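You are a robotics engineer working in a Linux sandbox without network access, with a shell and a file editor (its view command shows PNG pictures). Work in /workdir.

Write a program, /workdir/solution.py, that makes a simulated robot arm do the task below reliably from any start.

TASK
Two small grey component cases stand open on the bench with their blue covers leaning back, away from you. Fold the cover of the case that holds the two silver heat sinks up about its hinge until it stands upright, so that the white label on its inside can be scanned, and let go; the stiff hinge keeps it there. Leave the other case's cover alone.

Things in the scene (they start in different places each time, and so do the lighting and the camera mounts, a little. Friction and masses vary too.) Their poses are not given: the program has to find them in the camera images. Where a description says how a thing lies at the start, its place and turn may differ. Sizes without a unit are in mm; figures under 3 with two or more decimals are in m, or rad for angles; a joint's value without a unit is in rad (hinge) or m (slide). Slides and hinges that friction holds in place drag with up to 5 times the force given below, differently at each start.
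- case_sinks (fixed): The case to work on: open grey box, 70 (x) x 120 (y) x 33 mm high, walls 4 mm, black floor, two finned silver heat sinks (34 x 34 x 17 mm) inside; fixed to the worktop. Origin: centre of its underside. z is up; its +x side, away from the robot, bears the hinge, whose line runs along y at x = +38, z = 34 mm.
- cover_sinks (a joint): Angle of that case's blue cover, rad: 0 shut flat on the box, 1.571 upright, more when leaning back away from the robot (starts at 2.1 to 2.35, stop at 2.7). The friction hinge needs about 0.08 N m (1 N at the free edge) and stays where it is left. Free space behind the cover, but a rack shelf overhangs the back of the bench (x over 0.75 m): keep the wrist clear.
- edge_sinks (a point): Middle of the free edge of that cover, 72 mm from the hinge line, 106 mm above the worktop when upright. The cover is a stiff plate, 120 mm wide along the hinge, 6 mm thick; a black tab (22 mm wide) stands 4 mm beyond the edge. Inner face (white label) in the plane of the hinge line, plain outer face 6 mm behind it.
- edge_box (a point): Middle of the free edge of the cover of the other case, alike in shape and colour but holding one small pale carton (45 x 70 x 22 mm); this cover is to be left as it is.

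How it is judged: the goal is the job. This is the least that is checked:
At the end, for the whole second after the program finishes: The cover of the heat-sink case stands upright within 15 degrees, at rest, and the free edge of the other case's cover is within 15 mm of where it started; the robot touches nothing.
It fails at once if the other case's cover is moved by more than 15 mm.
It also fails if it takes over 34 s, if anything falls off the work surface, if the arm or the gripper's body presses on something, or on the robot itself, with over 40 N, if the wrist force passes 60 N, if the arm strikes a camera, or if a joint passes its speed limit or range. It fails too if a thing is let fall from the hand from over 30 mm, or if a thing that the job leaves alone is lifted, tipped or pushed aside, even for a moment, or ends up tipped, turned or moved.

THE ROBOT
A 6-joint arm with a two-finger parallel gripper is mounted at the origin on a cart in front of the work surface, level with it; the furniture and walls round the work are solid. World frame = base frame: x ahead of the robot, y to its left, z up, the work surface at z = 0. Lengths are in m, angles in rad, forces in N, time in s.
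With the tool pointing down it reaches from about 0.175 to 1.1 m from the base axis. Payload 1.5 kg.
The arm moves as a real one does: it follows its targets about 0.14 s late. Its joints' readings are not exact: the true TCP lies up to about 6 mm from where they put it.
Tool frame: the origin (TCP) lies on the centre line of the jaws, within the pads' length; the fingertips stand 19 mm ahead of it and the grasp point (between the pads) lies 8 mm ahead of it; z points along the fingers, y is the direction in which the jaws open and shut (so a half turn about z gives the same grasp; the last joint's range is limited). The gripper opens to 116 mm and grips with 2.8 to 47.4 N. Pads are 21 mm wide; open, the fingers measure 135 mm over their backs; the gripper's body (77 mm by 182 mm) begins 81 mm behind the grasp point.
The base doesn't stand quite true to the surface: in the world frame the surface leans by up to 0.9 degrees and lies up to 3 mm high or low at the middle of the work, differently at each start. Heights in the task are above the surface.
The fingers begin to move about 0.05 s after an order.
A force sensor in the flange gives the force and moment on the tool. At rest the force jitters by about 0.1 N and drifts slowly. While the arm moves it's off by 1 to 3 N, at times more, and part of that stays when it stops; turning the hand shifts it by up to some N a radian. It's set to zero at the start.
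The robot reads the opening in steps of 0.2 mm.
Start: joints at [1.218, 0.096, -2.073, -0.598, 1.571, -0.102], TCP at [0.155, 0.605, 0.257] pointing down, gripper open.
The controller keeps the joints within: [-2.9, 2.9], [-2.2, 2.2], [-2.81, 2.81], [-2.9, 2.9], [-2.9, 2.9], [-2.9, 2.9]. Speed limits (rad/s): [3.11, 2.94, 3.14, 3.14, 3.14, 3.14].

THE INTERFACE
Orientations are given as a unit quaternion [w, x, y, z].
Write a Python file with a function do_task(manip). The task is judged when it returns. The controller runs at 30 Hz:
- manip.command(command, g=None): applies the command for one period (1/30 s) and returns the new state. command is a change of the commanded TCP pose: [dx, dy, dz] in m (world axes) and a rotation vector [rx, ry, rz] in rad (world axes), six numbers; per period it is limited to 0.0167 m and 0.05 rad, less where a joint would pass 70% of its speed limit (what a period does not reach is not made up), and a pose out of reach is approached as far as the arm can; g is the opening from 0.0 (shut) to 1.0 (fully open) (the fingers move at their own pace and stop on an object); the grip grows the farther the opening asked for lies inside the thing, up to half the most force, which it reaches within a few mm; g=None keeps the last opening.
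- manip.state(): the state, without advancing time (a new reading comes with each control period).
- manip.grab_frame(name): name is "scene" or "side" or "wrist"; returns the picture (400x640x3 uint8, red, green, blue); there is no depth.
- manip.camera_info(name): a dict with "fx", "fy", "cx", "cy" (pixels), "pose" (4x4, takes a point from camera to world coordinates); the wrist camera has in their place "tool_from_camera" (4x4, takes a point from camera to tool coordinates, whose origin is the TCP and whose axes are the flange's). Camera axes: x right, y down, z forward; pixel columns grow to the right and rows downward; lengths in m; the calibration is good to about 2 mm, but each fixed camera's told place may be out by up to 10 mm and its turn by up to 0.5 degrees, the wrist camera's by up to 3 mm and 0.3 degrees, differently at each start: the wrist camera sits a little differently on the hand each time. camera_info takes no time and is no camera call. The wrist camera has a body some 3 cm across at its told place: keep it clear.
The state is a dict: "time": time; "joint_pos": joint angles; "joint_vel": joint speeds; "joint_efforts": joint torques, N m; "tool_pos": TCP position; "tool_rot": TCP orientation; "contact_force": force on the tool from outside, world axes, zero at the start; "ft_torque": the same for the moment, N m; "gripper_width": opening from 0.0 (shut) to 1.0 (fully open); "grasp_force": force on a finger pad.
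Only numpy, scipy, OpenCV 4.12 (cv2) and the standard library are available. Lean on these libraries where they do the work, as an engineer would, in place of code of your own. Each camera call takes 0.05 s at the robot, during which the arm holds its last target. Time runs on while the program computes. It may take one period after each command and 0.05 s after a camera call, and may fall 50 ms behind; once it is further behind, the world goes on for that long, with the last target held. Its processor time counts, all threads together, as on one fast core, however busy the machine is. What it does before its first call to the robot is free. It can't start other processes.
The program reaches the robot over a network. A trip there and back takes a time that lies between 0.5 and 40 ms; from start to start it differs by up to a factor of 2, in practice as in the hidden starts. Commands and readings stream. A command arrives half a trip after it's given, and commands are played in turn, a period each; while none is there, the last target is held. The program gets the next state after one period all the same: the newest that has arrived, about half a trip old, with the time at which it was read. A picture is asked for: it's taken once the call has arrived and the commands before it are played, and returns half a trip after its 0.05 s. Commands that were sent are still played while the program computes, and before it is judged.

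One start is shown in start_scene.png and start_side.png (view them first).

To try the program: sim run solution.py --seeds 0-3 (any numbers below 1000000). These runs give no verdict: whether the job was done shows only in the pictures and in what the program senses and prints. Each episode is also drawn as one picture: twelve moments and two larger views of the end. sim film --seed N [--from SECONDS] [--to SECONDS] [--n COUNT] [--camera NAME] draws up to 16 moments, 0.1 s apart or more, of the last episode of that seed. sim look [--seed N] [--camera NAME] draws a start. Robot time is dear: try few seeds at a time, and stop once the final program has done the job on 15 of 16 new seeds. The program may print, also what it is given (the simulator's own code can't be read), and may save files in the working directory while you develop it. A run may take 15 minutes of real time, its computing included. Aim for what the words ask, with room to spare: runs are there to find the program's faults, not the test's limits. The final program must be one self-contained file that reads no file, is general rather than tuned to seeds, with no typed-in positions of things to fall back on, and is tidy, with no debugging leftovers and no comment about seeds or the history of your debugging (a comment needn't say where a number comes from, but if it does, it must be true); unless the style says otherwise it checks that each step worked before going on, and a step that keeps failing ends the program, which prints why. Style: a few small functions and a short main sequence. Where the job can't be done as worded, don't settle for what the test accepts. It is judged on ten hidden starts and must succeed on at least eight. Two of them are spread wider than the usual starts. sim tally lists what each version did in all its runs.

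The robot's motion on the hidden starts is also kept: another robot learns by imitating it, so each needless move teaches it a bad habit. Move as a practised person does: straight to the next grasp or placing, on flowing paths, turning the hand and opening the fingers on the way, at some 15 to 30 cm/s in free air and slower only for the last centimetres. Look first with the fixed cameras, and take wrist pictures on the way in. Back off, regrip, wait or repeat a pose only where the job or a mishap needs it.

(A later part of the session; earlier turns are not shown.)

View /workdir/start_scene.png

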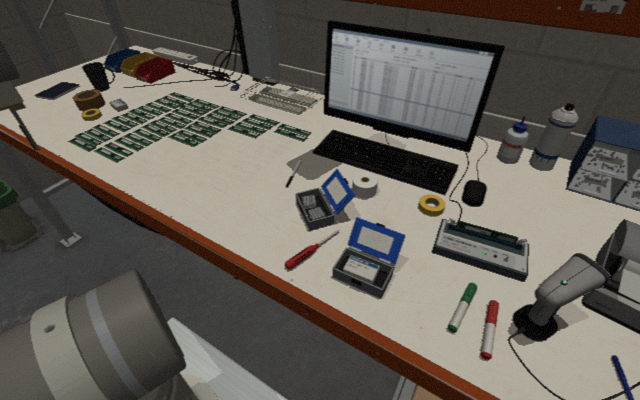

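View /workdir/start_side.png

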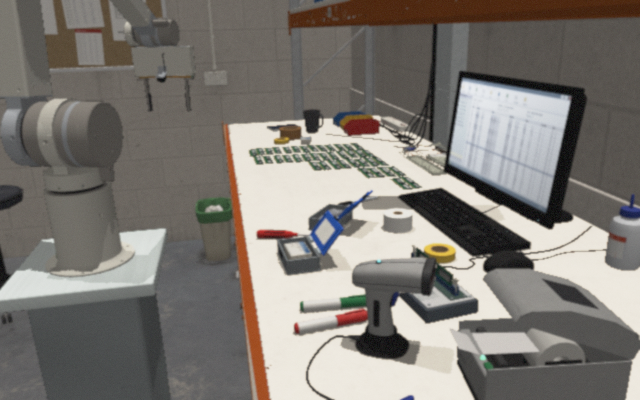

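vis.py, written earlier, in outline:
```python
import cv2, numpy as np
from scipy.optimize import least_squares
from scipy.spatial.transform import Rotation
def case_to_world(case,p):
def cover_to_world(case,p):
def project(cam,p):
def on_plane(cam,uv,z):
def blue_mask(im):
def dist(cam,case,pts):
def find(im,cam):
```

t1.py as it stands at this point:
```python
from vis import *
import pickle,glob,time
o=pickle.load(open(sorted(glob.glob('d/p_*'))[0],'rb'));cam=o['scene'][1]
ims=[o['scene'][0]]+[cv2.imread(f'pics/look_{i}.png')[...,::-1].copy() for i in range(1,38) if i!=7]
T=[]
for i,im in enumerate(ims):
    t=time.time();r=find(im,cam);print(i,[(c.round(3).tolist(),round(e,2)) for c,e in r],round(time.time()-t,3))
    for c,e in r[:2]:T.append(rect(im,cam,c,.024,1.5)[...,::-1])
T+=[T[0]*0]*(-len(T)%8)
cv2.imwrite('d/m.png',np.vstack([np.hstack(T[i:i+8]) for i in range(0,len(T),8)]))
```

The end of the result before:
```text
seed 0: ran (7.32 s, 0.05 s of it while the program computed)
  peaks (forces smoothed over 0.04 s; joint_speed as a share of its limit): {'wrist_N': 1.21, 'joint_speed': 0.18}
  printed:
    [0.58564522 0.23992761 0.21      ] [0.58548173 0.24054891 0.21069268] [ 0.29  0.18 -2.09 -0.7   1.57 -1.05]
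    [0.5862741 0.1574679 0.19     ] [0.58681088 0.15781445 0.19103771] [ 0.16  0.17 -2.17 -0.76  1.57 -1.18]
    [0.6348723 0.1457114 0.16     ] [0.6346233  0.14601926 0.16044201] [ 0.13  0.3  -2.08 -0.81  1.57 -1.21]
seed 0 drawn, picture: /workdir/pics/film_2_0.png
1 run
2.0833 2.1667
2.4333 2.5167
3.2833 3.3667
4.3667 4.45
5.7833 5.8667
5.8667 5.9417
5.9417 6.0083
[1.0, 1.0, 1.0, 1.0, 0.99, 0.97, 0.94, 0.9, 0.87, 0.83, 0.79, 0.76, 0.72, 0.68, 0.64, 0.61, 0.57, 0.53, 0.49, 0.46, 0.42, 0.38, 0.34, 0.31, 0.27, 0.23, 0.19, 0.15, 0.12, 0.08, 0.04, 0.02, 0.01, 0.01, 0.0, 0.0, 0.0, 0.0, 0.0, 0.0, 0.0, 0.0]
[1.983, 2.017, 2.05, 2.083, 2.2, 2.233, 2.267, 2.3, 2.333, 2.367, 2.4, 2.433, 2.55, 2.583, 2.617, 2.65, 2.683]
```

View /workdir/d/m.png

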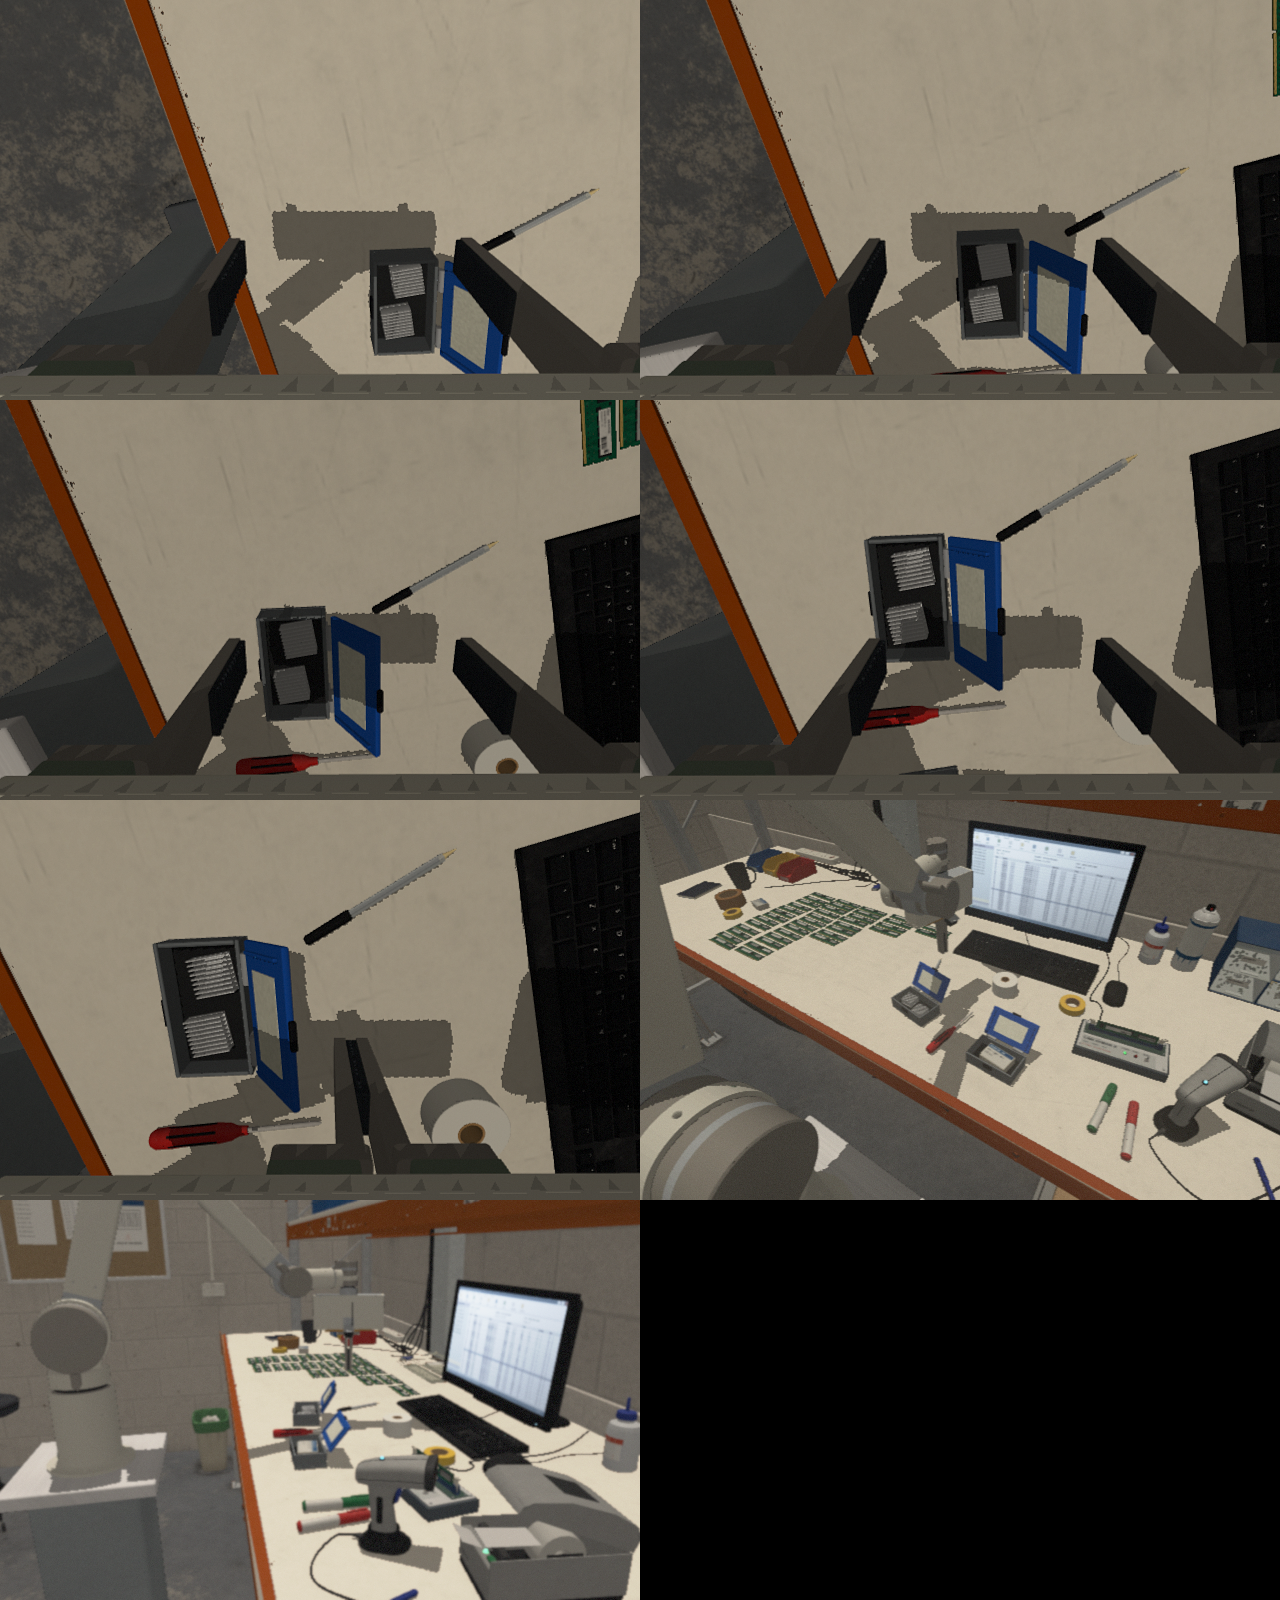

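```bash
cd /workdir; cat > t2.py <<'E'
import vis
from vis import *
import pickle
c,l,S=pickle.load(open('d/survey.pkl','rb'))
def wcam(x,k='b'):
    s=x[k];T=np.eye(4);T[:3,:3]=Rotation.from_quat(s['tool_rot'],scalar_first=True).as_matrix();T[:3,3]=s['tool_pos']
    return dict(x['cam'],pose=T@x['cam']['tool_from_camera'])
def pts(x):return max(cv2.findContours(blue_mask(x['im']),cv2.RETR_EXTERNAL,cv2.CHAIN_APPROX_NONE)[0],key=cv2.contourArea)[:,0].astype(float)
def setp(r0,r1,w,t0,t1):vis.PLATE=np.array([[r,s,t] for r in (r0,r1) for s in (-w/2,w/2) for t in (t0,t1)])
np.set_printoptions(precision=4,suppress=True)
def f(v):
    setp(v[5],.072,v[6],0,.006);return np.concatenate([dist(wcam(x),v[:5],pts(x)) for x in l[2:5]])
r=least_squares(f,np.r_[c,0,.12],loss='soft_l1',x_scale=[.01,.01,.01,.1,.1,.01,.01]);print(c,r.x,r.fun.std())
V=[]
for r0 in (0,.002,.003,.004):
  setp(r0,.072,.12,0,.006);print(r0)
  for x in l[1:5]:
   for k in 'ab' if x is l[1] else 'b':
    r=least_squares(lambda v:dist(wcam(x,k),v,pts(x)),c,loss='soft_l1',x_scale=[.01,.01,.01,.1,.1]);print(k,r.x,r.fun.std().round(2),np.abs(r.fun).mean().round(2),r.nfev)
   if r0==.002 and x is not l[1]:
    im=cv2.resize(x['im'][120:370,140:400,::-1],None,fx=3,fy=3,interpolation=cv2.INTER_NEAREST)
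    B=np.array([[a,b,z] for a in(-.035,.035) for b in(-.06,.06) for z in(0,.033)])
    for p in project(wcam(x),np.r_[cover_to_world(r.x,vis.PLATE),case_to_world(r.x,B)]):cv2.circle(im,tuple(((p-[140,120]+.5)*3).astype(int)),2,(0,0,255),-1)
    V.append(im)
  o=pickle.load(open(__import__('glob').glob('d/p_*')[0],'rb'));print(find(*o['scene']))
cv2.imwrite('d/m.png',np.hstack(V[1:]))
E
python3 t2.py
```

View /workdir/d/m.png

```text
[ 0.528   0.1716  0.     -0.2374  2.0472] [ 0.5194  0.1635  0.0079 -0.1912  2.1199  0.0051  0.1174] 1.143709770268912
0
a [ 0.519   0.1601 -0.0003 -0.1931  2.0839] 0.72 0.46 13
b [ 0.5328  0.15   -0.0016 -0.194   2.0837] 0.72 0.46 12
b [ 0.5213  0.1586  0.0004 -0.1928  2.0885] 0.8 0.46 13
b [ 0.5213  0.1614  0.0029 -0.1927  2.0878] 1.01 0.57 11
b [ 0.5195  0.1614  0.0034 -0.1907  2.106 ] 1.45 0.74 13
[(array([ 0.4768, -0.107 ,  0.    , -0.0937,  2.0634]), np.float64(0.5794127068138039)), (array([ 0.528 ,  0.1716,  0.    , -0.2374,  2.0472]), np.float64(0.47632988143136223))]
0.002
a [ 0.5177  0.1608  0.0004 -0.1926  2.1084] 0.66 0.41 13
b [ 0.5315  0.1507 -0.001  -0.1935  2.1081] 0.66 0.41 15
b [ 0.5204  0.1592  0.001  -0.1922  2.1049] 0.78 0.44 12
b [ 0.5204  0.1616  0.003  -0.1925  2.104 ] 1.0 0.55 11
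b [ 0.5189  0.1616  0.0034 -0.1904  2.1156] 1.45 0.74 15
[(array([ 0.4743, -0.105 ,  0.    , -0.0732,  2.3865]), np.float64(0.4244338648260907)), (array([ 0.5263,  0.172 ,  0.    , -0.2353,  2.0903]), np.float64(0.36782076790533663))]
0.003
a [ 0.5171  0.1612  0.0007 -0.1922  2.1215] 0.65 0.41 12
b [ 0.5308  0.151  -0.0006 -0.1932  2.1212] 0.65 0.41 14
b [ 0.5199  0.1594  0.0012 -0.1921  2.1136] 0.79 0.44 12
b [ 0.52    0.1617  0.003  -0.1924  2.1128] 1.0 0.54 12
b [ 0.5186  0.1617  0.0035 -0.1903  2.1208] 1.46 0.75 14
[(array([ 0.4735, -0.1052,  0.    , -0.076 ,  2.3608]), np.float64(0.3873813425760132)), (array([ 0.5255,  0.1723,  0.    , -0.2342,  2.1144]), np.float64(0.3307613589542267))]
0.004
a [ 0.5164  0.1616  0.0012 -0.1917  2.1341] 0.66 0.43 12
b [ 0.5301  0.1515 -0.0001 -0.1926  2.1338] 0.66 0.43 14
b [ 0.5194  0.1597  0.0015 -0.1918  2.1226] 0.79 0.45 13
b [ 0.5195  0.1618  0.0031 -0.1923  2.1216] 1.0 0.54 12
b [ 0.5183  0.1618  0.0035 -0.1902  2.1261] 1.46 0.76 14
[(array([ 0.4728, -0.1054,  0.    , -0.0797,  2.3278]), np.float64(0.40140651762242363)), (array([ 0.5247,  0.1725,  0.    , -0.2329,  2.1355]), np.float64(0.3165057242554682))]
```

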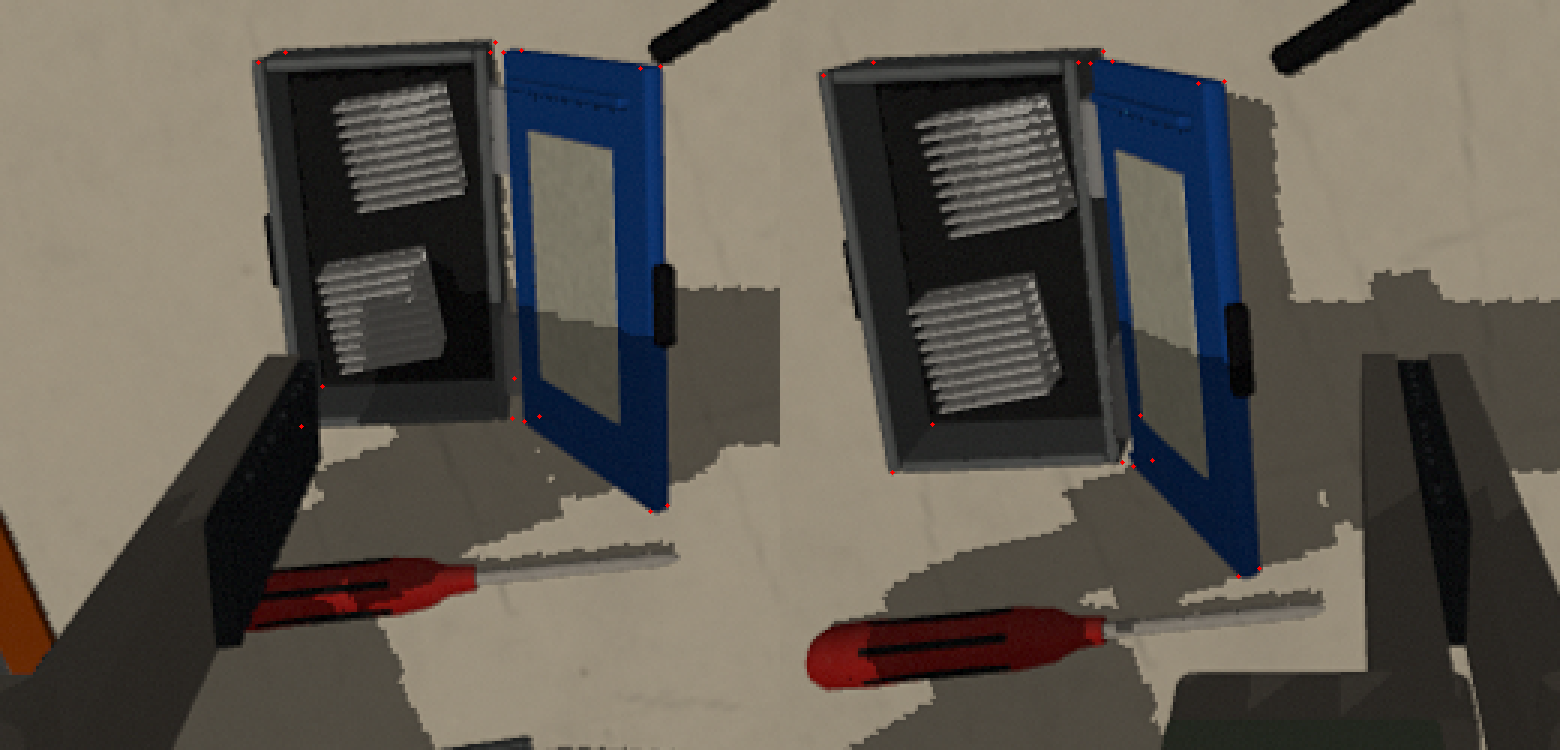

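```bash
cd /workdir; cat > solution.py <<'E'
"""Fold the cover of the heat-sink case upright.

The scene camera finds both cases and tells them apart. The hand, fingers shut, swings in behind
the cover, measures it with the wrist camera on the way down, draws it up along the hinge's arc,
lifts away and checks the angle.
"""
from dataclasses import dataclass, replace

import cv2
import numpy as np
from scipy.interpolate import BSpline
from scipy.optimize import least_squares
from scipy.spatial.transform import Rotation

cv2.setNumThreads(1)

# Case frame: x towards the hinge, y along it. Cover frame: out from the hinge, along it, into the plate.
HINGE = np.array([0.038, 0.0, 0.034])
COVER_LENGTH, COVER_THICKNESS = 0.072, 0.006
PLATE = np.array([[r, y, t] for r in (0.003, COVER_LENGTH) for y in (-0.06, 0.06) for t in (0, COVER_THICKNESS)])
UPRIGHT, START_LEAN = np.pi / 2, 2.22
ANGLE_TOLERANCE = np.radians(8)

BLUE = 0.2                       # least blueness of a cover
STRIPE = 0.12                    # least blueness of the carton's stripe over its surroundings
FINGER_HALF, FINGER_AHEAD = 0.0095, 0.019   # shut fingers: half thickness, tips ahead of the TCP
GAP, OVERLAP = 0.016, 0.017      # fingers pass this far from the free edge and reach this far below it
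LOOK_HEIGHT = 0.155              # TCP height that clears both covers
PERIOD, ACCELERATION = 1 / 30, 0.5
FAST, DESCENT, SLOW = 0.28, 0.13, 0.075
MAX_FORCE = 30.0
ATTEMPTS = 3


class StepFailed(Exception):
    pass


@dataclass
class Case:
    x: float
    y: float
    z: float
    yaw: float
    angle: float

    def world(self, points):
        """Case frame to world frame."""
        c, s = np.cos(self.yaw), np.sin(self.yaw)
        return points @ np.array([[c, s, 0], [-s, c, 0], [0, 0, 1]]) + [self.x, self.y, self.z]


def on_cover(points, angle):
    """Cover frame to case frame."""
    c, s = np.cos(angle), np.sin(angle)
    return points @ np.array([[-c, 0, s], [0, 1, 0], [s, 0, c]]) + HINGE


# ---------------------------------------------------------------- seeing

def project(camera, points):
    local = (points - camera["pose"][:3, 3]) @ camera["pose"][:3, :3]
    return local[..., :2] / local[..., 2:] * [camera["fx"], camera["fy"]] + [camera["cx"], camera["cy"]]


def point_at_height(camera, pixel, z):
    origin = camera["pose"][:3, 3]
    ray = camera["pose"][:3, :3] @ [(pixel[0] - camera["cx"]) / camera["fx"],
                                    (pixel[1] - camera["cy"]) / camera["fy"], 1]
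    return origin + ray * (z - origin[2]) / ray[2]


def blueness(image):
    red, green, blue = cv2.split(image.astype(np.float32))
    return (blue - (red + green) / 2) / (blue + 25)


def outline_distance(camera, case, pixels):
    """How far each of a blob's border pixels lies outside the cover's projected outline."""
    corners = project(camera, case.world(on_cover(PLATE, case.angle)))
    hull = corners[cv2.convexHull(corners.astype(np.float32), returnPoints=False)[:, 0]]
    sides = np.roll(hull, -1, axis=0) - hull
    normals = sides[:, ::-1] * [1, -1] / np.linalg.norm(sides, axis=1, keepdims=True)
    return (pixels @ normals.T - (hull * normals).sum(axis=1)).max(axis=1) + 0.5


def fit_cover(camera, pixels, guess, spread, softness=(4.0, 1.0)):
    """Fit the fields named in spread (their expected errors) to the border pixels.

    Returns the case and the length of border that matches it, as a share of the outline.
    """
    start, scale = np.array([getattr(guess, name) for name in spread]), np.array(list(spread.values()))

    def case_at(step):
        return replace(guess, **dict(zip(spread, start + step * scale)))

    step = np.zeros(len(spread))
    for soft in softness:
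        step = least_squares(lambda s: np.r_[outline_distance(camera, case_at(s), pixels), s], step,
                             loss="cauchy", f_scale=soft, ftol=1e-4, max_nfev=20).x
    case = case_at(step)
    hull = cv2.convexHull(project(camera, case.world(on_cover(PLATE, case.angle))).astype(np.float32))[:, 0]
    perimeter = np.abs(hull - np.roll(hull, 1, axis=0)).max(axis=1).sum()
    return case, np.sum(np.abs(outline_distance(camera, case, pixels)) < 1.5) / perimeter


def stripe_strength(image, camera, case):
    """The carton has a blue stripe; nothing in the heat-sink case is blue."""
    grid = np.stack(np.meshgrid(np.linspace(-0.025, 0.027, 27), np.linspace(-0.04, 0.04, 41), 0.024), -1)[:, :, 0]
    inside = cv2.remap(image, project(camera, case.world(grid)).astype(np.float32), None, cv2.INTER_LINEAR)
    colour = blueness(cv2.blur(inside, (3, 7)))
    return np.percentile(colour, 96) - np.median(colour)


def find_cases(image, camera):
    """Every case in the scene picture: a blue frame round a label that fits the cover's shape."""
    mask = (blueness(cv2.GaussianBlur(image, (3, 3), 0.6)) > BLUE).astype(np.uint8)
    contours, tree = cv2.findContours(mask, cv2.RETR_CCOMP, cv2.CHAIN_APPROX_NONE)
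    cases = []
    for index, label in enumerate(contours):
        frame = tree[0, index, 3]
        if frame < 0 or not 40 < cv2.contourArea(label) < 2000:
            continue
        middle = on_cover(np.array([COVER_LENGTH / 2, 0, 0]), START_LEAN)
        x, y, _ = point_at_height(camera, label[:, 0].mean(axis=0), middle[2])
        if not (0.25 < x < 0.85 and abs(y) < 0.5):
            continue
        guesses = [Case(x - middle[0] * np.cos(yaw), y - middle[0] * np.sin(yaw), 0, yaw, START_LEAN)
                   for yaw in (-0.45, 0.3)]
        fits = [fit_cover(camera, contours[frame][:, 0], guess, dict(x=0.03, y=0.03, yaw=0.5, angle=0.05), (2.0, 1.0))
                for guess in guesses]
        case, match = max(fits, key=lambda fit: fit[1])
        if match > 0.55:
            cases.append(case)
    return cases


def find_sink_case(manip):
    camera = manip.camera_info("scene")
    for _ in range(ATTEMPTS):
        image = manip.grab_frame("scene")
        cases = find_cases(image, camera)
        stripes = [stripe_strength(image, camera, case) for case in cases]
        if cases and min(stripes) < STRIPE:
            return cases[np.argmin(stripes)]
    raise StepFailed("the scene camera shows no case with heat sinks")


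def wrist_picture(manip):
    """A wrist picture and the camera as it stood when the picture was taken."""
    before = manip.state()
    image = manip.grab_frame("wrist")
    after = manip.state()
    share = max(0.0, 0.5 - 0.025 / max(after["time"] - before["time"], PERIOD))
    tool = np.eye(4)
    tool[:3, :3] = Rotation.from_quat(before["tool_rot"], scalar_first=True).as_matrix()
    tool[:3, 3] = (1 - share) * np.asarray(before["tool_pos"]) + share * np.asarray(after["tool_pos"])
    camera = manip.camera_info("wrist")
    return image, dict(camera, pose=tool @ camera["tool_from_camera"])


def measure(manip, guess, spread, reach):
    """Fit the cover to the blue borders within reach (pixels) of the guess in a wrist picture."""
    for _ in range(ATTEMPTS):
        image, camera = wrist_picture(manip)
        mask = cv2.morphologyEx((blueness(image) > BLUE).astype(np.uint8), cv2.MORPH_OPEN, np.ones((2, 2)))
        blobs = [blob[:, 0] for blob in cv2.findContours(mask, cv2.RETR_EXTERNAL, cv2.CHAIN_APPROX_NONE)[0]]
        pixels = np.vstack([np.empty((0, 2))] + [blob for blob in blobs if len(blob) > 30])
        pixels = pixels[outline_distance(camera, guess, pixels) < reach]
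        case, match = fit_cover(camera, pixels, guess, spread, (10.0, 1.0))
        if match > 0.5:
            if stripe_strength(image, camera, case) > STRIPE:
                raise StepFailed("the wrist camera shows the carton in this case")
            return case
    raise StepFailed("the wrist camera cannot make out the cover")


# ---------------------------------------------------------------- moving

class Hand:
    """Streams smooth paths with the fingers shut and pointing down, keeping the commanded pose."""

    def __init__(self, manip):
        state = manip.state()
        self.manip = manip
        self.position = np.array(state["tool_pos"])
        self.rotation = Rotation.from_quat(state["tool_rot"], scalar_first=True)
        self.speed = 0.0

    def glide(self, case, points, speeds, end_speed=0.0):
        """Follow the rounded polygon through points (case frame), turning square to the case."""
        control = np.vstack([self.position, case.world(np.array(points))])
        knots = np.r_[0, 0, np.linspace(0, 1, len(control) - 1), 1, 1]
        samples = BSpline(knots, np.c_[control, np.r_[speeds[0], speeds]], 2)(np.linspace(0, 1, 400))
        path, limit = samples[:, :3], samples[:, 3]
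        steps = np.linalg.norm(np.diff(path, axis=0), axis=1)
        along = np.r_[0, np.cumsum(steps)]
        speed = np.minimum(limit, np.sqrt(np.minimum(self.speed ** 2 + 2 * ACCELERATION * along,
                                                     end_speed ** 2 + 2 * ACCELERATION * (along[-1] - along))))
        times = np.r_[0, np.cumsum(2 * steps / (speed[1:] + speed[:-1]))]
        ticks = np.linspace(0, times[-1], int(np.ceil(times[-1] / PERIOD)) + 1)
        targets = np.column_stack([np.interp(ticks, times, axis) for axis in path.T])

        last_joint_reach = np.arctan2(path[-1, 1], path[-1, 0]) + 2.65
        goal = Rotation.from_euler("xz", [np.pi, min(case.yaw + np.pi / 2, last_joint_reach)])
        turn = (goal * self.rotation.inv()).as_rotvec()
        turned = np.sin(np.pi / 2 * np.minimum(ticks / (0.8 * ticks[-1]), 1)) ** 2
        for move, share in zip(np.diff(targets, axis=0), np.diff(turned)):
            self.step(np.r_[move, share * turn])
        self.position, self.rotation, self.speed = targets[-1], goal, end_speed

    def step(self, command):
        state = self.manip.command(command, 0.0)
        if np.linalg.norm(state["contact_force"]) > MAX_FORCE:
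            raise StepFailed("the hand met a force of over %.0f N" % MAX_FORCE)
        return state

    def arrive(self):
        """Let the arm catch up with its target."""
        for _ in range(10):
            if np.linalg.norm(self.step(np.zeros(6))["tool_pos"] - self.position) < 0.002:
                return


def beside_edge(angle, side, gap, overlap):
    """TCP (case frame) with the fingers next to the free edge: side +1 is behind the cover, -1 in front."""
    edge = on_cover(np.array([COVER_LENGTH, 0, COVER_THICKNESS * (side > 0)]), angle)
    return edge + [side * (FINGER_HALF + gap), 0, FINGER_AHEAD - overlap]


def above_edge(angle, side, height=LOOK_HEIGHT):
    return np.r_[beside_edge(angle, side, GAP, 0)[:2], height]


def fold(hand, case, aim):
    """Dip in beside the free edge, carry it round the hinge to the angle aim, and lift away."""
    side = np.sign(case.angle - aim)
    dip = [beside_edge(case.angle, side, GAP, -0.015), beside_edge(case.angle, side, GAP, OVERLAP + 0.002)]
    if np.linalg.norm(hand.position - case.world(above_edge(case.angle, side))) > 0.03:
        dip.insert(0, above_edge(case.angle, side))
    # Rising a little faster than the edge makes friction help the fold instead of jamming it.
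    arc = [beside_edge(angle, side, 0, overlap)
           for angle, overlap in zip(np.linspace(case.angle, aim, 5), np.linspace(OVERLAP, OVERLAP - 0.003, 5))]
    hand.glide(case, dip + arc, [DESCENT] * (len(dip) - 1) + [SLOW] * (len(arc) + 1))
    hand.arrive()
    hand.glide(case, [beside_edge(aim, side, GAP, OVERLAP - 0.005), above_edge(aim, side)], [DESCENT, FAST])
    hand.arrive()


def stand_cover_up(manip):
    case = find_sink_case(manip)
    hand = Hand(manip)
    hand.glide(case, [above_edge(case.angle, 1, LOOK_HEIGHT + 0.07), above_edge(case.angle, 1)],
               [FAST, FAST], end_speed=DESCENT)
    case = measure(manip, case, dict(x=0.02, y=0.02, z=0.003, yaw=0.15, angle=0.1), reach=35)
    aim = UPRIGHT
    for _ in range(ATTEMPTS):
        fold(hand, case, aim)
        case = measure(manip, replace(case, angle=UPRIGHT), dict(angle=0.5), reach=80)
        error = case.angle - UPRIGHT
        if abs(error) < ANGLE_TOLERANCE:
            return error
        aim -= np.clip(error, -0.15, 0.15)
    raise StepFailed("the cover is still %.0f degrees from upright" % np.degrees(error))


def do_task(manip):
    try:
        print("The cover stands %+.1f degrees from upright." % np.degrees(stand_cover_up(manip)))
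    except StepFailed as reason:
        print("Stopped:", reason)
E
cat > t1.py <<'E'
from solution import *
import solution,pickle,glob,time
o=pickle.load(open(sorted(glob.glob('d/p_*'))[0],'rb'));cam=o['scene'][1]
ims=[o['scene'][0]]+[cv2.imread(f'pics/look_{i}.png')[...,::-1].copy() for i in range(1,len(glob.glob('pics/look*'))+1) if i!=7]
M=[];f0=solution.fit_cover
def f(*a,**k):
    r=f0(*a,**k);M.append(round(float(r[1]),2));return r
solution.fit_cover=f
T=[]
for i,im in enumerate(ims):
    M.clear();t=time.process_time();r=find_cases(im,cam);t=time.process_time()-t
    print(i,['%.3f %.3f %.2f %.2f s=%.2f'%(c.x,c.y,c.yaw,c.angle,stripe_strength(im,cam,c)) for c in r],M,round(t,3))
    T.append(np.clip(blueness(im)[130:320,200:450]*500,0,255).astype(np.uint8))
T+=[T[0]*0]*(-len(T)%7)
cv2.imwrite('d/m.png',np.vstack([np.hstack(T[i:i+7]) for i in range(0,len(T),7)]))
E
python3 t1.py
```

View /workdir/d/m.png

```text
0 ['0.473 -0.105 -0.09 2.26 s=0.22', '0.526 0.173 -0.25 2.09 s=0.01'] [0.95, 0.95, 0.94, 0.94] 0.065
1 ['0.481 -0.163 0.73 2.70 s=0.05', '0.403 0.172 -0.13 2.21 s=0.28'] [0.88, 0.78, 0.94, 0.94] 0.079
2 ['0.426 -0.139 -0.57 2.24 s=0.27', '0.478 0.256 -0.33 2.22 s=0.02'] [0.95, 0.95, 0.95, 0.95] 0.062
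3 ['0.435 -0.101 0.09 2.73 s=0.04', '0.447 0.131 -0.54 2.17 s=0.27'] [0.92, 0.79, 0.9, 0.9] 0.074
4 ['0.428 -0.153 -0.13 2.11 s=0.22', '0.505 0.181 0.02 2.31 s=0.02'] [0.88, 0.88, 0.96, 0.96] 0.06
5 ['0.471 -0.217 -0.40 2.05 s=0.02', '0.411 0.108 -0.59 2.26 s=0.23'] [0.77, 0.77, 0.85, 0.85] 0.086
6 ['0.509 -0.156 -0.04 1.91 s=0.21', '0.421 0.138 -0.25 2.07 s=0.02'] [0.8, 0.8, 0.94, 0.94] 0.058
7 ['0.496 -0.103 -0.10 1.97 s=0.01', '0.439 0.180 0.38 2.64 s=0.24'] [0.77, 0.77, 0.89, 0.89] 0.063
8 ['0.449 -0.197 -0.26 1.93 s=0.21', '0.432 0.116 -0.29 2.05 s=0.03'] [0.71, 0.7, 0.81, 0.82] 0.072
9 ['0.479 -0.021 0.08 2.35 s=0.02', '0.489 0.148 0.23 2.35 s=0.27'] [0.96, 0.96, 0.95, 0.95] 0.075
10 ['0.434 -0.174 0.15 1.99 s=0.22', '0.518 0.085 -0.29 2.25 s=0.02'] [0.81, 0.81, 0.91, 0.92] 0.072
11 ['0.435 -0.147 -0.56 2.07 s=0.23', '0.496 0.217 -0.63 2.14 s=0.06'] [0.77, 0.77, 0.89, 0.89] 0.074
12 ['0.529 -0.132 -0.10 2.48 s=0.02'] [0.96, 0.96] 0.062
13 ['0.512 -0.203 -0.56 2.34 s=0.04', '0.527 0.211 -0.37 2.38 s=0.26'] [1.0, 1.0, 0.97, 0.97] 0.056
14 ['0.396 -0.103 0.10 2.06 s=0.02', '0.467 0.099 -0.23 2.13 s=0.20'] [0.78, 0.79, 0.88, 0.87] 0.068
15 ['0.430 -0.162 -0.39 2.20 s=0.23', '0.483 0.109 -0.27 2.34 s=0.02'] [0.92, 0.92, 0.96, 0.96] 0.059
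16 ['0.435 -0.151 -0.07 2.01 s=0.02', '0.444 0.139 0.27 2.40 s=0.26'] [0.81, 0.81, 0.92, 0.92] 0.067
17 ['0.419 -0.171 0.20 2.73 s=0.28', '0.413 0.076 0.07 2.21 s=0.04'] [0.96, 0.81, 0.94, 0.94] 0.059
18 ['0.484 -0.154 -0.29 1.97 s=0.02', '0.415 0.161 -0.04 2.10 s=0.24'] [0.74, 0.74, 0.82, 0.75] 0.073
19 ['0.416 -0.234 -0.85 2.03 s=0.04', '0.438 0.166 -0.09 2.21 s=0.27'] [0.79, 0.38, 0.89, 0.89] 0.064
20 ['0.460 -0.151 0.29 2.58 s=0.03', '0.437 0.115 0.48 2.45 s=0.26'] [0.96, 0.96, 0.95, 0.95] 0.058
21 ['0.426 -0.159 -0.37 2.03 s=0.26', '0.514 0.126 -0.70 2.23 s=0.03'] [0.76, 0.76, 0.9, 0.89] 0.057
22 ['0.456 -0.139 -0.25 1.97 s=0.02', '0.462 0.157 0.25 2.29 s=0.20'] [0.79, 0.79, 0.93, 0.93] 0.065
23 ['0.491 -0.129 -0.54 2.15 s=0.24', '0.438 0.189 -0.10 2.25 s=0.02'] [0.93, 0.93, 0.94, 0.94] 0.056
24 ['0.527 -0.127 -0.04 2.63 s=0.03', '0.414 0.109 -0.18 2.27 s=0.20'] [0.89, 0.89, 0.97, 0.97] 0.054
25 ['0.379 -0.226 -0.02 2.04 s=0.24', '0.452 -0.023 -0.71 2.05 s=0.04'] [0.78, 0.78, 0.72, 0.72] 0.075
26 ['0.493 -0.146 -0.01 2.57 s=0.26', '0.438 0.112 -0.24 2.31 s=0.02'] [0.95, 0.95, 0.97, 0.97] 0.07
27 ['0.565 -0.069 0.31 2.50 s=0.04', '0.489 0.116 -0.55 2.12 s=0.27'] [0.96, 0.96, 0.95, 0.95] 0.056
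28 ['0.431 -0.162 0.66 2.87 s=0.20'] [0.86, 0.76] 0.037
29 ['0.376 -0.192 0.03 2.00 s=0.26', '0.409 0.080 -0.56 2.10 s=0.03'] [0.78, 0.78, 0.89, 0.88] 0.06
30 ['0.474 -0.127 -0.35 1.98 s=0.25', '0.528 0.107 -0.28 2.25 s=0.03'] [0.81, 0.81, 0.94, 0.94] 0.057
31 ['0.546 -0.147 -0.11 2.78 s=0.02', '0.514 0.137 -0.15 2.17 s=0.22'] [0.74, 0.88, 0.84, 0.84] 0.071
32 ['0.465 -0.227 0.00 2.58 s=0.02', '0.418 0.147 -0.03 2.13 s=0.23'] [0.96, 0.96, 0.96, 0.96] 0.065
33 ['0.412 -0.165 -0.04 1.98 s=0.01', '0.454 0.128 -0.31 2.27 s=0.21'] [0.8, 0.81, 0.96, 0.96] 0.059
34 ['0.450 -0.168 0.13 1.97 s=0.21', '0.398 0.050 -0.11 2.04 s=0.02'] [0.78, 0.78, 0.81, 0.81] 0.07
35 ['0.503 -0.186 0.08 2.22 s=0.04', '0.476 0.162 0.10 2.21 s=0.29'] [0.96, 0.96, 0.98, 0.98] 0.059
36 ['0.503 -0.158 0.05 2.66 s=0.26', '0.426 0.224 -0.16 2.26 s=0.03'] [0.95, 0.95, 0.96, 0.96] 0.071
```

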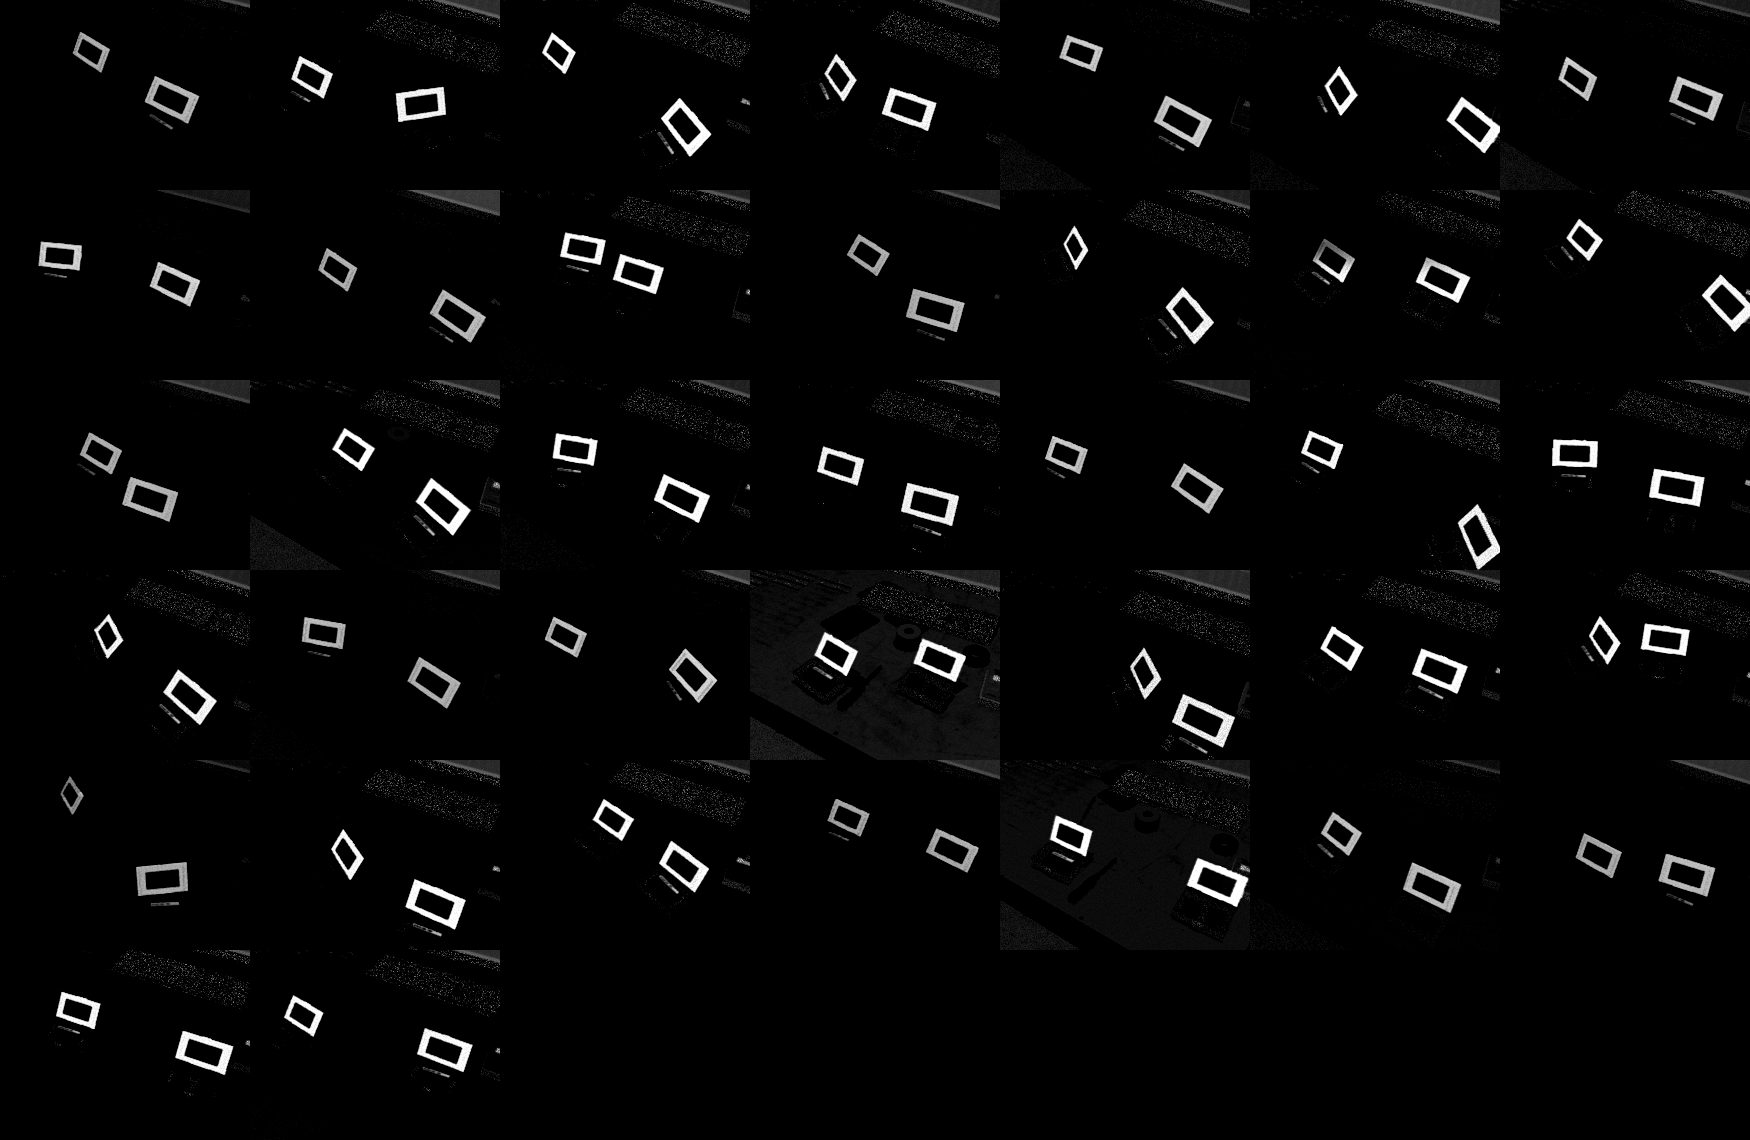

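```bash
cd /workdir; python3 - <<'E'
s=open('solution.py').read()
a=s.index('def find_cases');b=s.index('def wrist_picture')
s=s[:a]+'''def find_cases(image, camera):
    """Every case in the scene picture: a blue blob on the bench that fits the cover's shape."""
    mask = blue_mask(cv2.GaussianBlur(image, (5, 5), 0.8), BLUE_FAR)
    contours, tree = cv2.findContours(mask, cv2.RETR_CCOMP, cv2.CHAIN_APPROX_NONE)
    middle = on_cover(np.array([COVER_LENGTH / 2, 0, 0]), START_LEAN)
    cases = []
    for index, blob in enumerate(contours):
        if tree[0, index, 3] >= 0 or not 60 < len(blob) < 500:
            continue
        # Covers that overlap in the picture make one blob, but each label is a hole of its own.
        labels = [hole for hole, link in zip(contours, tree[0]) if link[3] == index and cv2.contourArea(hole) > 30]
        for shape in labels or [blob]:
            x, y, _ = point_at_height(camera, shape[:, 0].mean(axis=0), middle[2])
            if not (0.25 < x < 0.8 and abs(y) < 0.5):
                continue
            guesses = [Case(x - middle[0] * np.cos(yaw), y - middle[0] * np.sin(yaw), 0, yaw, START_LEAN)
                       for yaw in (-0.7, -0.2, 0.4)]
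            fits = [fit_cover(camera, blob[:, 0], guess, dict(x=0.03, y=0.03, yaw=0.5), (2.0,)) for guess in guesses]
            case, match = max(fits, key=lambda fit: fit[1])
            if match > 0.6:
                cases.append(case)
    return cases


def find_sink_case(manip):
    camera = manip.camera_info("scene")
    for _ in range(ATTEMPTS):
        image = manip.grab_frame("scene")
        cases = find_cases(image, camera)
        stripes = [stripe_strength(image, camera, case) for case in cases]
        if cases and min(stripes) < STRIPE:
            return cases[np.argmin(stripes)]
    raise StepFailed("the scene camera shows no case with heat sinks")


'''+s[b:]
s=s.replace('''def outline_distance''','''def blue_mask(image, level):
    colour = blueness(image)
    cold_light = max(0.0, np.median(colour[::8, ::8]))
    return (colour > level + cold_light).astype(np.uint8)


def outline_distance''')
s=s.replace("(blueness(image) > BLUE).astype(np.uint8)","blue_mask(image, BLUE_NEAR)")
s=s.replace("BLUE = 0.2                       # least blueness of a cover","BLUE_FAR, BLUE_NEAR = 0.14, 0.2  # least blueness of a cover in the scene and wrist pictures")
s=s.replace("softness=(4.0, 1.0)","softness").replace("pixels)) < 1.5)","pixels)) < 2.5)")
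open('solution.py','w').write(s)
E
python3 t1.py
cat > t3.py <<'E'
from solution import *
import pickle,glob
o=pickle.load(open(sorted(glob.glob('d/p_*'))[0],'rb'));cam=o['scene'][1]
rng=np.random.default_rng(0);E=[];miss=0;extra=0
for n in range(150):
    y=rng.uniform(-.28,.1)
    cs=[Case(rng.uniform(.37,.6),y+rng.uniform(.15,.35),0,rng.uniform(-1,.8),rng.uniform(2.05,2.4)),Case(rng.uniform(.37,.6),y,0,rng.uniform(-1,.8),rng.uniform(2.05,2.4))]
    im=np.full((400,640,3),(190,185,170),np.uint8)
    for c in cs:
        P=lambda p:cv2.convexHull((project(cam,c.world(on_cover(p,c.angle)))*16).astype(np.int32))
        cv2.fillConvexPoly(im,P(PLATE),(50,75,130),8,4)
        cv2.fillConvexPoly(im,P(np.array([[r,y,0] for r in(.017,.058) for y in(-.038,.038)])),(160,160,150),8,4)
    im=np.clip(cv2.GaussianBlur(im,(5,5),.7)+rng.normal(0,3,im.shape),0,255).astype(np.uint8)
    r=find_cases(im,cam);extra+=len(r)>2
    for c in cs:
        e=min([(np.hypot(c.x-k.x,c.y-k.y),abs(c.yaw-k.yaw)) for k in r]+[(9,9)])
        if e[0]>.015 or e[1]>.15:print(n,c,e)
        else:E.append(e)
print(len(E),np.percentile(E,[50,95,100],axis=0),extra)
E
python3 t3.py
```

```text
0 ['0.474 -0.106 -0.09 2.22 s=0.22', '0.525 0.175 -0.23 2.22 s=0.01'] [0.96, 0.96, 0.96, 0.96, 0.96, 0.96] 0.054
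1 ['0.585 -0.365 0.08 2.22 s=0.16', '0.476 -0.163 0.76 2.22 s=0.05', '0.402 0.172 -0.12 2.22 s=0.28'] [0.24, 0.7, 0.71, 0.94, 0.94, 0.94, 0.94, 0.94, 0.94] 0.07
2 ['0.604 -0.335 0.06 2.22 s=0.14', '0.426 -0.139 -0.56 2.22 s=0.27', '0.477 0.256 -0.32 2.22 s=0.02'] [0.24, 0.7, 0.7, 0.94, 0.94, 0.94, 0.98, 0.98, 0.98] 0.104
3 ['0.570 -0.367 0.01 2.22 s=0.13', '0.432 -0.105 0.07 2.22 s=0.03', '0.447 0.132 -0.53 2.22 s=0.27'] [0.22, 0.7, 0.7, 0.93, 0.93, 0.93, 0.93, 0.93, 0.93] 0.093
4 ['0.427 -0.153 -0.14 2.22 s=0.22', '0.505 0.179 0.02 2.22 s=0.02'] [0.95, 0.95, 0.95, 0.95, 0.95, 0.95] 0.054
5 ['0.579 -0.370 0.12 2.22 s=0.07', '0.470 -0.215 -0.43 2.22 s=0.02', '0.410 0.106 -0.59 2.22 s=0.23'] [0.24, 0.7, 0.7, 0.98, 0.98, 0.98, 0.91, 0.91, 0.91] 0.082
6 ['0.506 -0.155 -0.05 2.22 s=0.22', '0.419 0.141 -0.23 2.22 s=0.02'] [0.41, 0.41, 0.38, 0.93, 0.93, 0.93, 0.94, 0.94, 0.94] 0.068
7 ['0.494 -0.100 -0.14 2.22 s=0.01', '0.436 0.174 0.33 2.22 s=0.23'] [0.94, 0.94, 0.94, 0.92, 0.92, 0.92] 0.043
8 ['0.447 -0.191 -0.33 2.22 s=0.20', '0.430 0.120 -0.29 2.22 s=0.04'] [0.88, 0.88, 0.88, 0.94, 0.93, 0.93] 0.048
9 ['0.612 -0.351 0.12 2.22 s=0.10', '0.479 -0.023 0.08 2.22 s=0.02', '0.490 0.146 0.23 2.22 s=0.27'] [0.25, 0.7, 0.7, 0.95, 0.95, 0.95, 0.96, 0.96, 0.96] 0.085
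10 ['0.432 -0.175 0.15 2.22 s=0.23', '0.518 0.083 -0.28 2.22 s=0.02'] [0.93, 0.93, 0.93, 0.92, 0.92, 0.92] 0.042
11 ['0.585 -0.366 0.04 2.22 s=0.14', '0.435 -0.143 -0.59 2.22 s=0.23', '0.495 0.220 -0.63 2.22 s=0.06'] [0.25, 0.71, 0.71, 0.91, 0.91, 0.91, 0.93, 0.93, 0.93] 0.082
12 ['0.602 -0.357 0.04 2.22 s=0.11', '0.528 -0.134 -0.12 2.22 s=0.02', '0.451 0.144 -0.23 2.22 s=0.27'] [0.25, 0.71, 0.71, 0.95, 0.95, 0.95, 0.94, 0.94, 0.94] 0.064
13 ['0.605 -0.348 0.05 2.22 s=0.12', '0.511 -0.205 -0.56 2.22 s=0.04', '0.526 0.205 -0.37 2.22 s=0.26'] [0.24, 0.7, 0.7, 1.0, 1.0, 1.0, 0.99, 0.99, 0.99] 0.075
14 ['0.395 -0.103 0.08 2.22 s=0.02', '0.466 0.100 -0.21 2.22 s=0.20'] [0.93, 0.93, 0.93, 0.93, 0.93, 0.93] 0.042
15 ['0.596 -0.343 0.08 2.22 s=0.06', '0.430 -0.162 -0.39 2.22 s=0.23', '0.483 0.106 -0.27 2.22 s=0.03'] [0.24, 0.7, 0.7, 0.96, 0.96, 0.96, 0.95, 0.95, 0.95] 0.077
16 ['0.590 -0.349 0.03 2.22 s=0.08', '0.433 -0.150 -0.09 2.22 s=0.02', '0.444 0.136 0.26 2.22 s=0.26'] [0.21, 0.7, 0.7, 0.94, 0.94, 0.94, 0.94, 0.94, 0.94] 0.07
17 ['0.598 -0.360 0.08 2.22 s=0.16', '0.416 -0.173 0.19 2.22 s=0.29', '0.413 0.076 0.08 2.22 s=0.04'] [0.25, 0.7, 0.7, 0.93, 0.93, 0.93, 0.94, 0.94, 0.94] 0.075
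18 ['0.483 -0.150 -0.35 2.22 s=0.03', '0.415 0.162 -0.04 2.22 s=0.24'] [0.94, 0.94, 0.94, 0.93, 0.93, 0.93] 0.041
19 ['0.417 -0.229 -0.92 2.22 s=0.03', '0.568 -0.364 0.04 2.22 s=0.14', '0.438 0.164 -0.07 2.22 s=0.27'] [0.76, 0.76, 0.48, 0.23, 0.7, 0.7, 0.93, 0.93, 0.93] 0.093
20 ['0.609 -0.348 0.12 2.22 s=0.14', '0.459 -0.151 0.28 2.22 s=0.03', '0.436 0.113 0.46 2.22 s=0.26'] [0.26, 0.7, 0.7, 0.94, 0.94, 0.94, 0.95, 0.95, 0.95] 0.088
21 ['0.579 -0.360 0.03 2.22 s=0.12', '0.425 -0.155 -0.41 2.22 s=0.26', '0.514 0.126 -0.69 2.22 s=0.03'] [0.23, 0.7, 0.7, 0.95, 0.95, 0.95, 0.91, 0.91, 0.68] 0.097
22 ['0.454 -0.135 -0.28 2.22 s=0.02', '0.462 0.156 0.25 2.22 s=0.19'] [0.95, 0.95, 0.95, 0.93, 0.93, 0.93] 0.056
23 ['0.491 -0.128 -0.54 2.22 s=0.24', '0.438 0.188 -0.11 2.22 s=0.02'] [0.94, 0.94, 0.94, 0.95, 0.95, 0.95] 0.05
24 ['0.590 -0.350 0.14 2.22 s=0.05', '0.524 -0.130 -0.07 2.22 s=0.03', '0.415 0.107 -0.18 2.22 s=0.21'] [0.24, 0.7, 0.7, 0.92, 0.92, 0.92, 0.96, 0.96, 0.96] 0.073
25 ['0.378 -0.227 -0.03 2.22 s=0.26', '0.561 -0.373 0.07 2.22 s=0.09', '0.453 -0.018 -0.81 2.22 s=0.04'] [0.79, 0.79, 0.79, 0.23, 0.7, 0.7, 0.83, 0.82, 0.56] 0.07
26 ['0.615 -0.347 0.12 2.22 s=0.14', '0.491 -0.148 -0.02 2.22 s=0.28', '0.438 0.110 -0.24 2.22 s=0.02'] [0.25, 0.7, 0.7, 0.94, 0.94, 0.94, 0.96, 0.96, 0.96] 0.09
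27 ['0.597 -0.350 0.04 2.22 s=0.13', '0.563 -0.070 0.30 2.22 s=0.03', '0.488 0.117 -0.54 2.22 s=0.27'] [0.24, 0.7, 0.7, 0.94, 0.94, 0.94, 0.97, 0.97, 0.97] 0.084
28 ['0.424 -0.164 0.71 2.22 s=0.21', '0.572 0.294 -0.64 2.22 s=0.01'] [0.91, 0.91, 0.91, 0.86, 0.86, 0.86] 0.052
29 ['0.373 -0.192 0.01 2.22 s=0.26', '0.586 -0.345 0.09 2.22 s=0.15', '0.408 0.084 -0.57 2.22 s=0.03'] [0.84, 0.86, 0.84, 0.25, 0.7, 0.7, 0.92, 0.92, 0.92] 0.091
30 ['0.602 -0.324 0.06 2.22 s=0.12', '0.473 -0.121 -0.38 2.22 s=0.26', '0.528 0.105 -0.28 2.22 s=0.02'] [0.26, 0.71, 0.71, 0.95, 0.95, 0.95, 0.96, 0.96, 0.96] 0.089
31 ['0.540 -0.148 -0.19 2.22 s=0.03', '0.514 0.136 -0.12 2.22 s=0.23'] [0.93, 0.93, 0.93, 0.93, 0.93, 0.93] 0.046
32 ['0.584 -0.341 0.09 2.22 s=0.07', '0.463 -0.229 -0.00 2.22 s=0.02', '0.417 0.147 -0.01 2.22 s=0.23'] [0.24, 0.7, 0.7, 0.95, 0.95, 0.95, 0.95, 0.95, 0.95] 0.082
33 ['0.410 -0.164 -0.05 2.22 s=0.01', '0.454 0.126 -0.30 2.22 s=0.21'] [0.94, 0.94, 0.94, 0.93, 0.93, 0.93] 0.049
34 ['0.448 -0.169 0.12 2.22 s=0.21', '0.396 0.053 -0.12 2.22 s=0.02'] [0.92, 0.92, 0.92, 0.94, 0.94, 0.94] 0.047
35 ['0.641 -0.340 0.10 2.22 s=0.13', '0.503 -0.186 0.08 2.22 s=0.03', '0.476 0.162 0.10 2.22 s=0.28'] [0.25, 0.7, 0.71, 0.97, 0.97, 0.97, 0.98, 0.98, 0.98] 0.077
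36 ['0.612 -0.346 0.07 2.22 s=0.09', '0.499 -0.160 0.02 2.22 s=0.27', '0.426 0.222 -0.16 2.22 s=0.03'] [0.24, 0.7, 0.7, 0.94, 0.94, 0.94, 0.95, 0.95, 0.95] 0.081
68 Case(x=0.5696565506246717, y=0.15437675577548177, z=0, yaw=-0.8858166528835724, angle=2.0517225855201398) (np.float64(0.1803503674795907), np.float64(1.2335714931076345))
139 Case(x=0.581779379991788, y=-0.09312308095890995, z=0, yaw=-0.7578308957274552, angle=2.218909375595037) (np.float64(0.15121832823543796), np.float64(1.38266877879468))
298 [[0.0014327  0.01418688]
 [0.00664129 0.03271762]
 [0.01464542 0.06882545]] 0
```

```bash
cd /workdir; python3 - <<'E'
s=open('solution.py').read()
s=s.replace('''def outline_distance(camera, case, pixels):
    """How far each of a blob's border pixels lies outside the cover's projected outline."""
    corners = project(camera, case.world(on_cover(PLATE, case.angle)))
    hull = corners[cv2.convexHull(corners.astype(np.float32), returnPoints=False)[:, 0]]
''','''def outline(camera, case):
    corners = project(camera, case.world(on_cover(PLATE, case.angle)))
    return corners[cv2.convexHull(corners.astype(np.float32), returnPoints=False)[:, 0]]


def outline_distance(camera, case, pixels):
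    """How far each of a blob's border pixels lies outside the cover's outline."""
    hull = outline(camera, case)
''')
s=s.replace("    hull = cv2.convexHull(project(camera, case.world(on_cover(PLATE, case.angle))).astype(np.float32))[:, 0]\n","    hull = outline(camera, case)\n")
s=s.replace("            if match > 0.6:\n","            filled = cv2.contourArea(blob) / cv2.contourArea(outline(camera, case).astype(np.float32))\n            if match > 0.6 and filled > 0.45:\n")
s=s.replace("not 60 < len(blob) < 500","not 150 < cv2.contourArea(blob) < 5000")
open('solution.py','w').write(s)
E
python3 t1.py | awk '{print gsub(/s=/,"")}' | sort | uniq -c; python3 t3.py
cat > dbg_tail.py <<'E'

import pickle, time as _t
_do=do_task; _fit=measure; _pic=wrist_picture; _find=find_sink_case
def do_task(m):
    global measure, wrist_picture, find_sink_case
    L=dict(S=[],pics=[],fits=[],scene=[])
    class W:
        def __getattr__(s,k):return getattr(m,k)
        def command(s,c,g=None):
            r=m.command(c,g);L['S'].append((r,c));return r
        def grab_frame(s,n):
            im=m.grab_frame(n)
            if n=='scene':L['scene'].append((im,m.camera_info(n)))
            return im
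    def wrist_picture(mm):
        r=_pic(mm);L['pics'].append(r);return r
    def measure(*a,**k):
        c=_fit(*a,**k);L['fits'].append((len(L['pics'])-1,vars(c)));print(round(m.state()['time'],2),np.round(list(vars(c).values()),4));return c
    def find_sink_case(mm):
        c=_find(mm);L['coarse']=vars(c);print('coarse',np.round(list(vars(c).values()),4));return c
    _do(W())
    L['side']=(m.grab_frame('side'),m.camera_info('side'))
    pickle.dump(L,open('d/r_%d.pkl'%int(_t.time()*1000),'wb'))
E
cat solution.py dbg_tail.py > dbg.py; sim run dbg.py --seeds 0-1
```

```text
     37 2
68 Case(x=0.5696565506246717, y=0.15437675577548177, z=0, yaw=-0.8858166528835724, angle=2.0517225855201398) (np.float64(0.1803503674795907), np.float64(1.2335714931076345))
100 Case(x=0.4553519082857237, y=0.3883319465309412, z=0, yaw=-0.9132054775143245, angle=2.1140947899861424) (np.float64(0.3218242084210709), np.float64(1.1414947305667054))
139 Case(x=0.581779379991788, y=-0.09312308095890995, z=0, yaw=-0.7578308957274552, angle=2.218909375595037) (np.float64(0.15121832823543796), np.float64(1.38266877879468))
297 [[0.001424   0.01420915]
 [0.0063624  0.03279002]
 [0.01464542 0.06882545]] 0
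seed 0: ran (6.58 s)
  peaks (forces smoothed over 0.04 s; joint_speed as a share of its limit): {'wrist_N': 4.95, 'joint_speed': 0.17}
  printed:
    coarse [ 0.5249  0.1745  0.     -0.2284  2.22  ]
    2.95 [ 0.5182  0.1616  0.0039 -0.1908  2.1195]
    5.2 [ 0.5182  0.1616  0.0039 -0.1908  1.5611]
    The cover stands -0.6 degrees from upright.
seed 1: ran (7.12 s)
  peaks (forces smoothed over 0.04 s; joint_speed as a share of its limit): {'wrist_N': 9.27, 'joint_speed': 0.38}
  printed:
    coarse [ 0.5139 -0.1414  0.      0.7869  2.22  ]
    3.43 [ 5.1460e-01 -1.4640e-01  8.0000e-04  7.8140e-01  2.1633e+00]
    5.73 [ 5.1460e-01 -1.4640e-01  8.0000e-04  7.8140e-01  1.5261e+00]
    The cover stands -2.6 degrees from upright.
seed 0 drawn, picture: /workdir/pics/film_4_0.png
seed 1 drawn, picture: /workdir/pics/film_4_1.png
2 run
```

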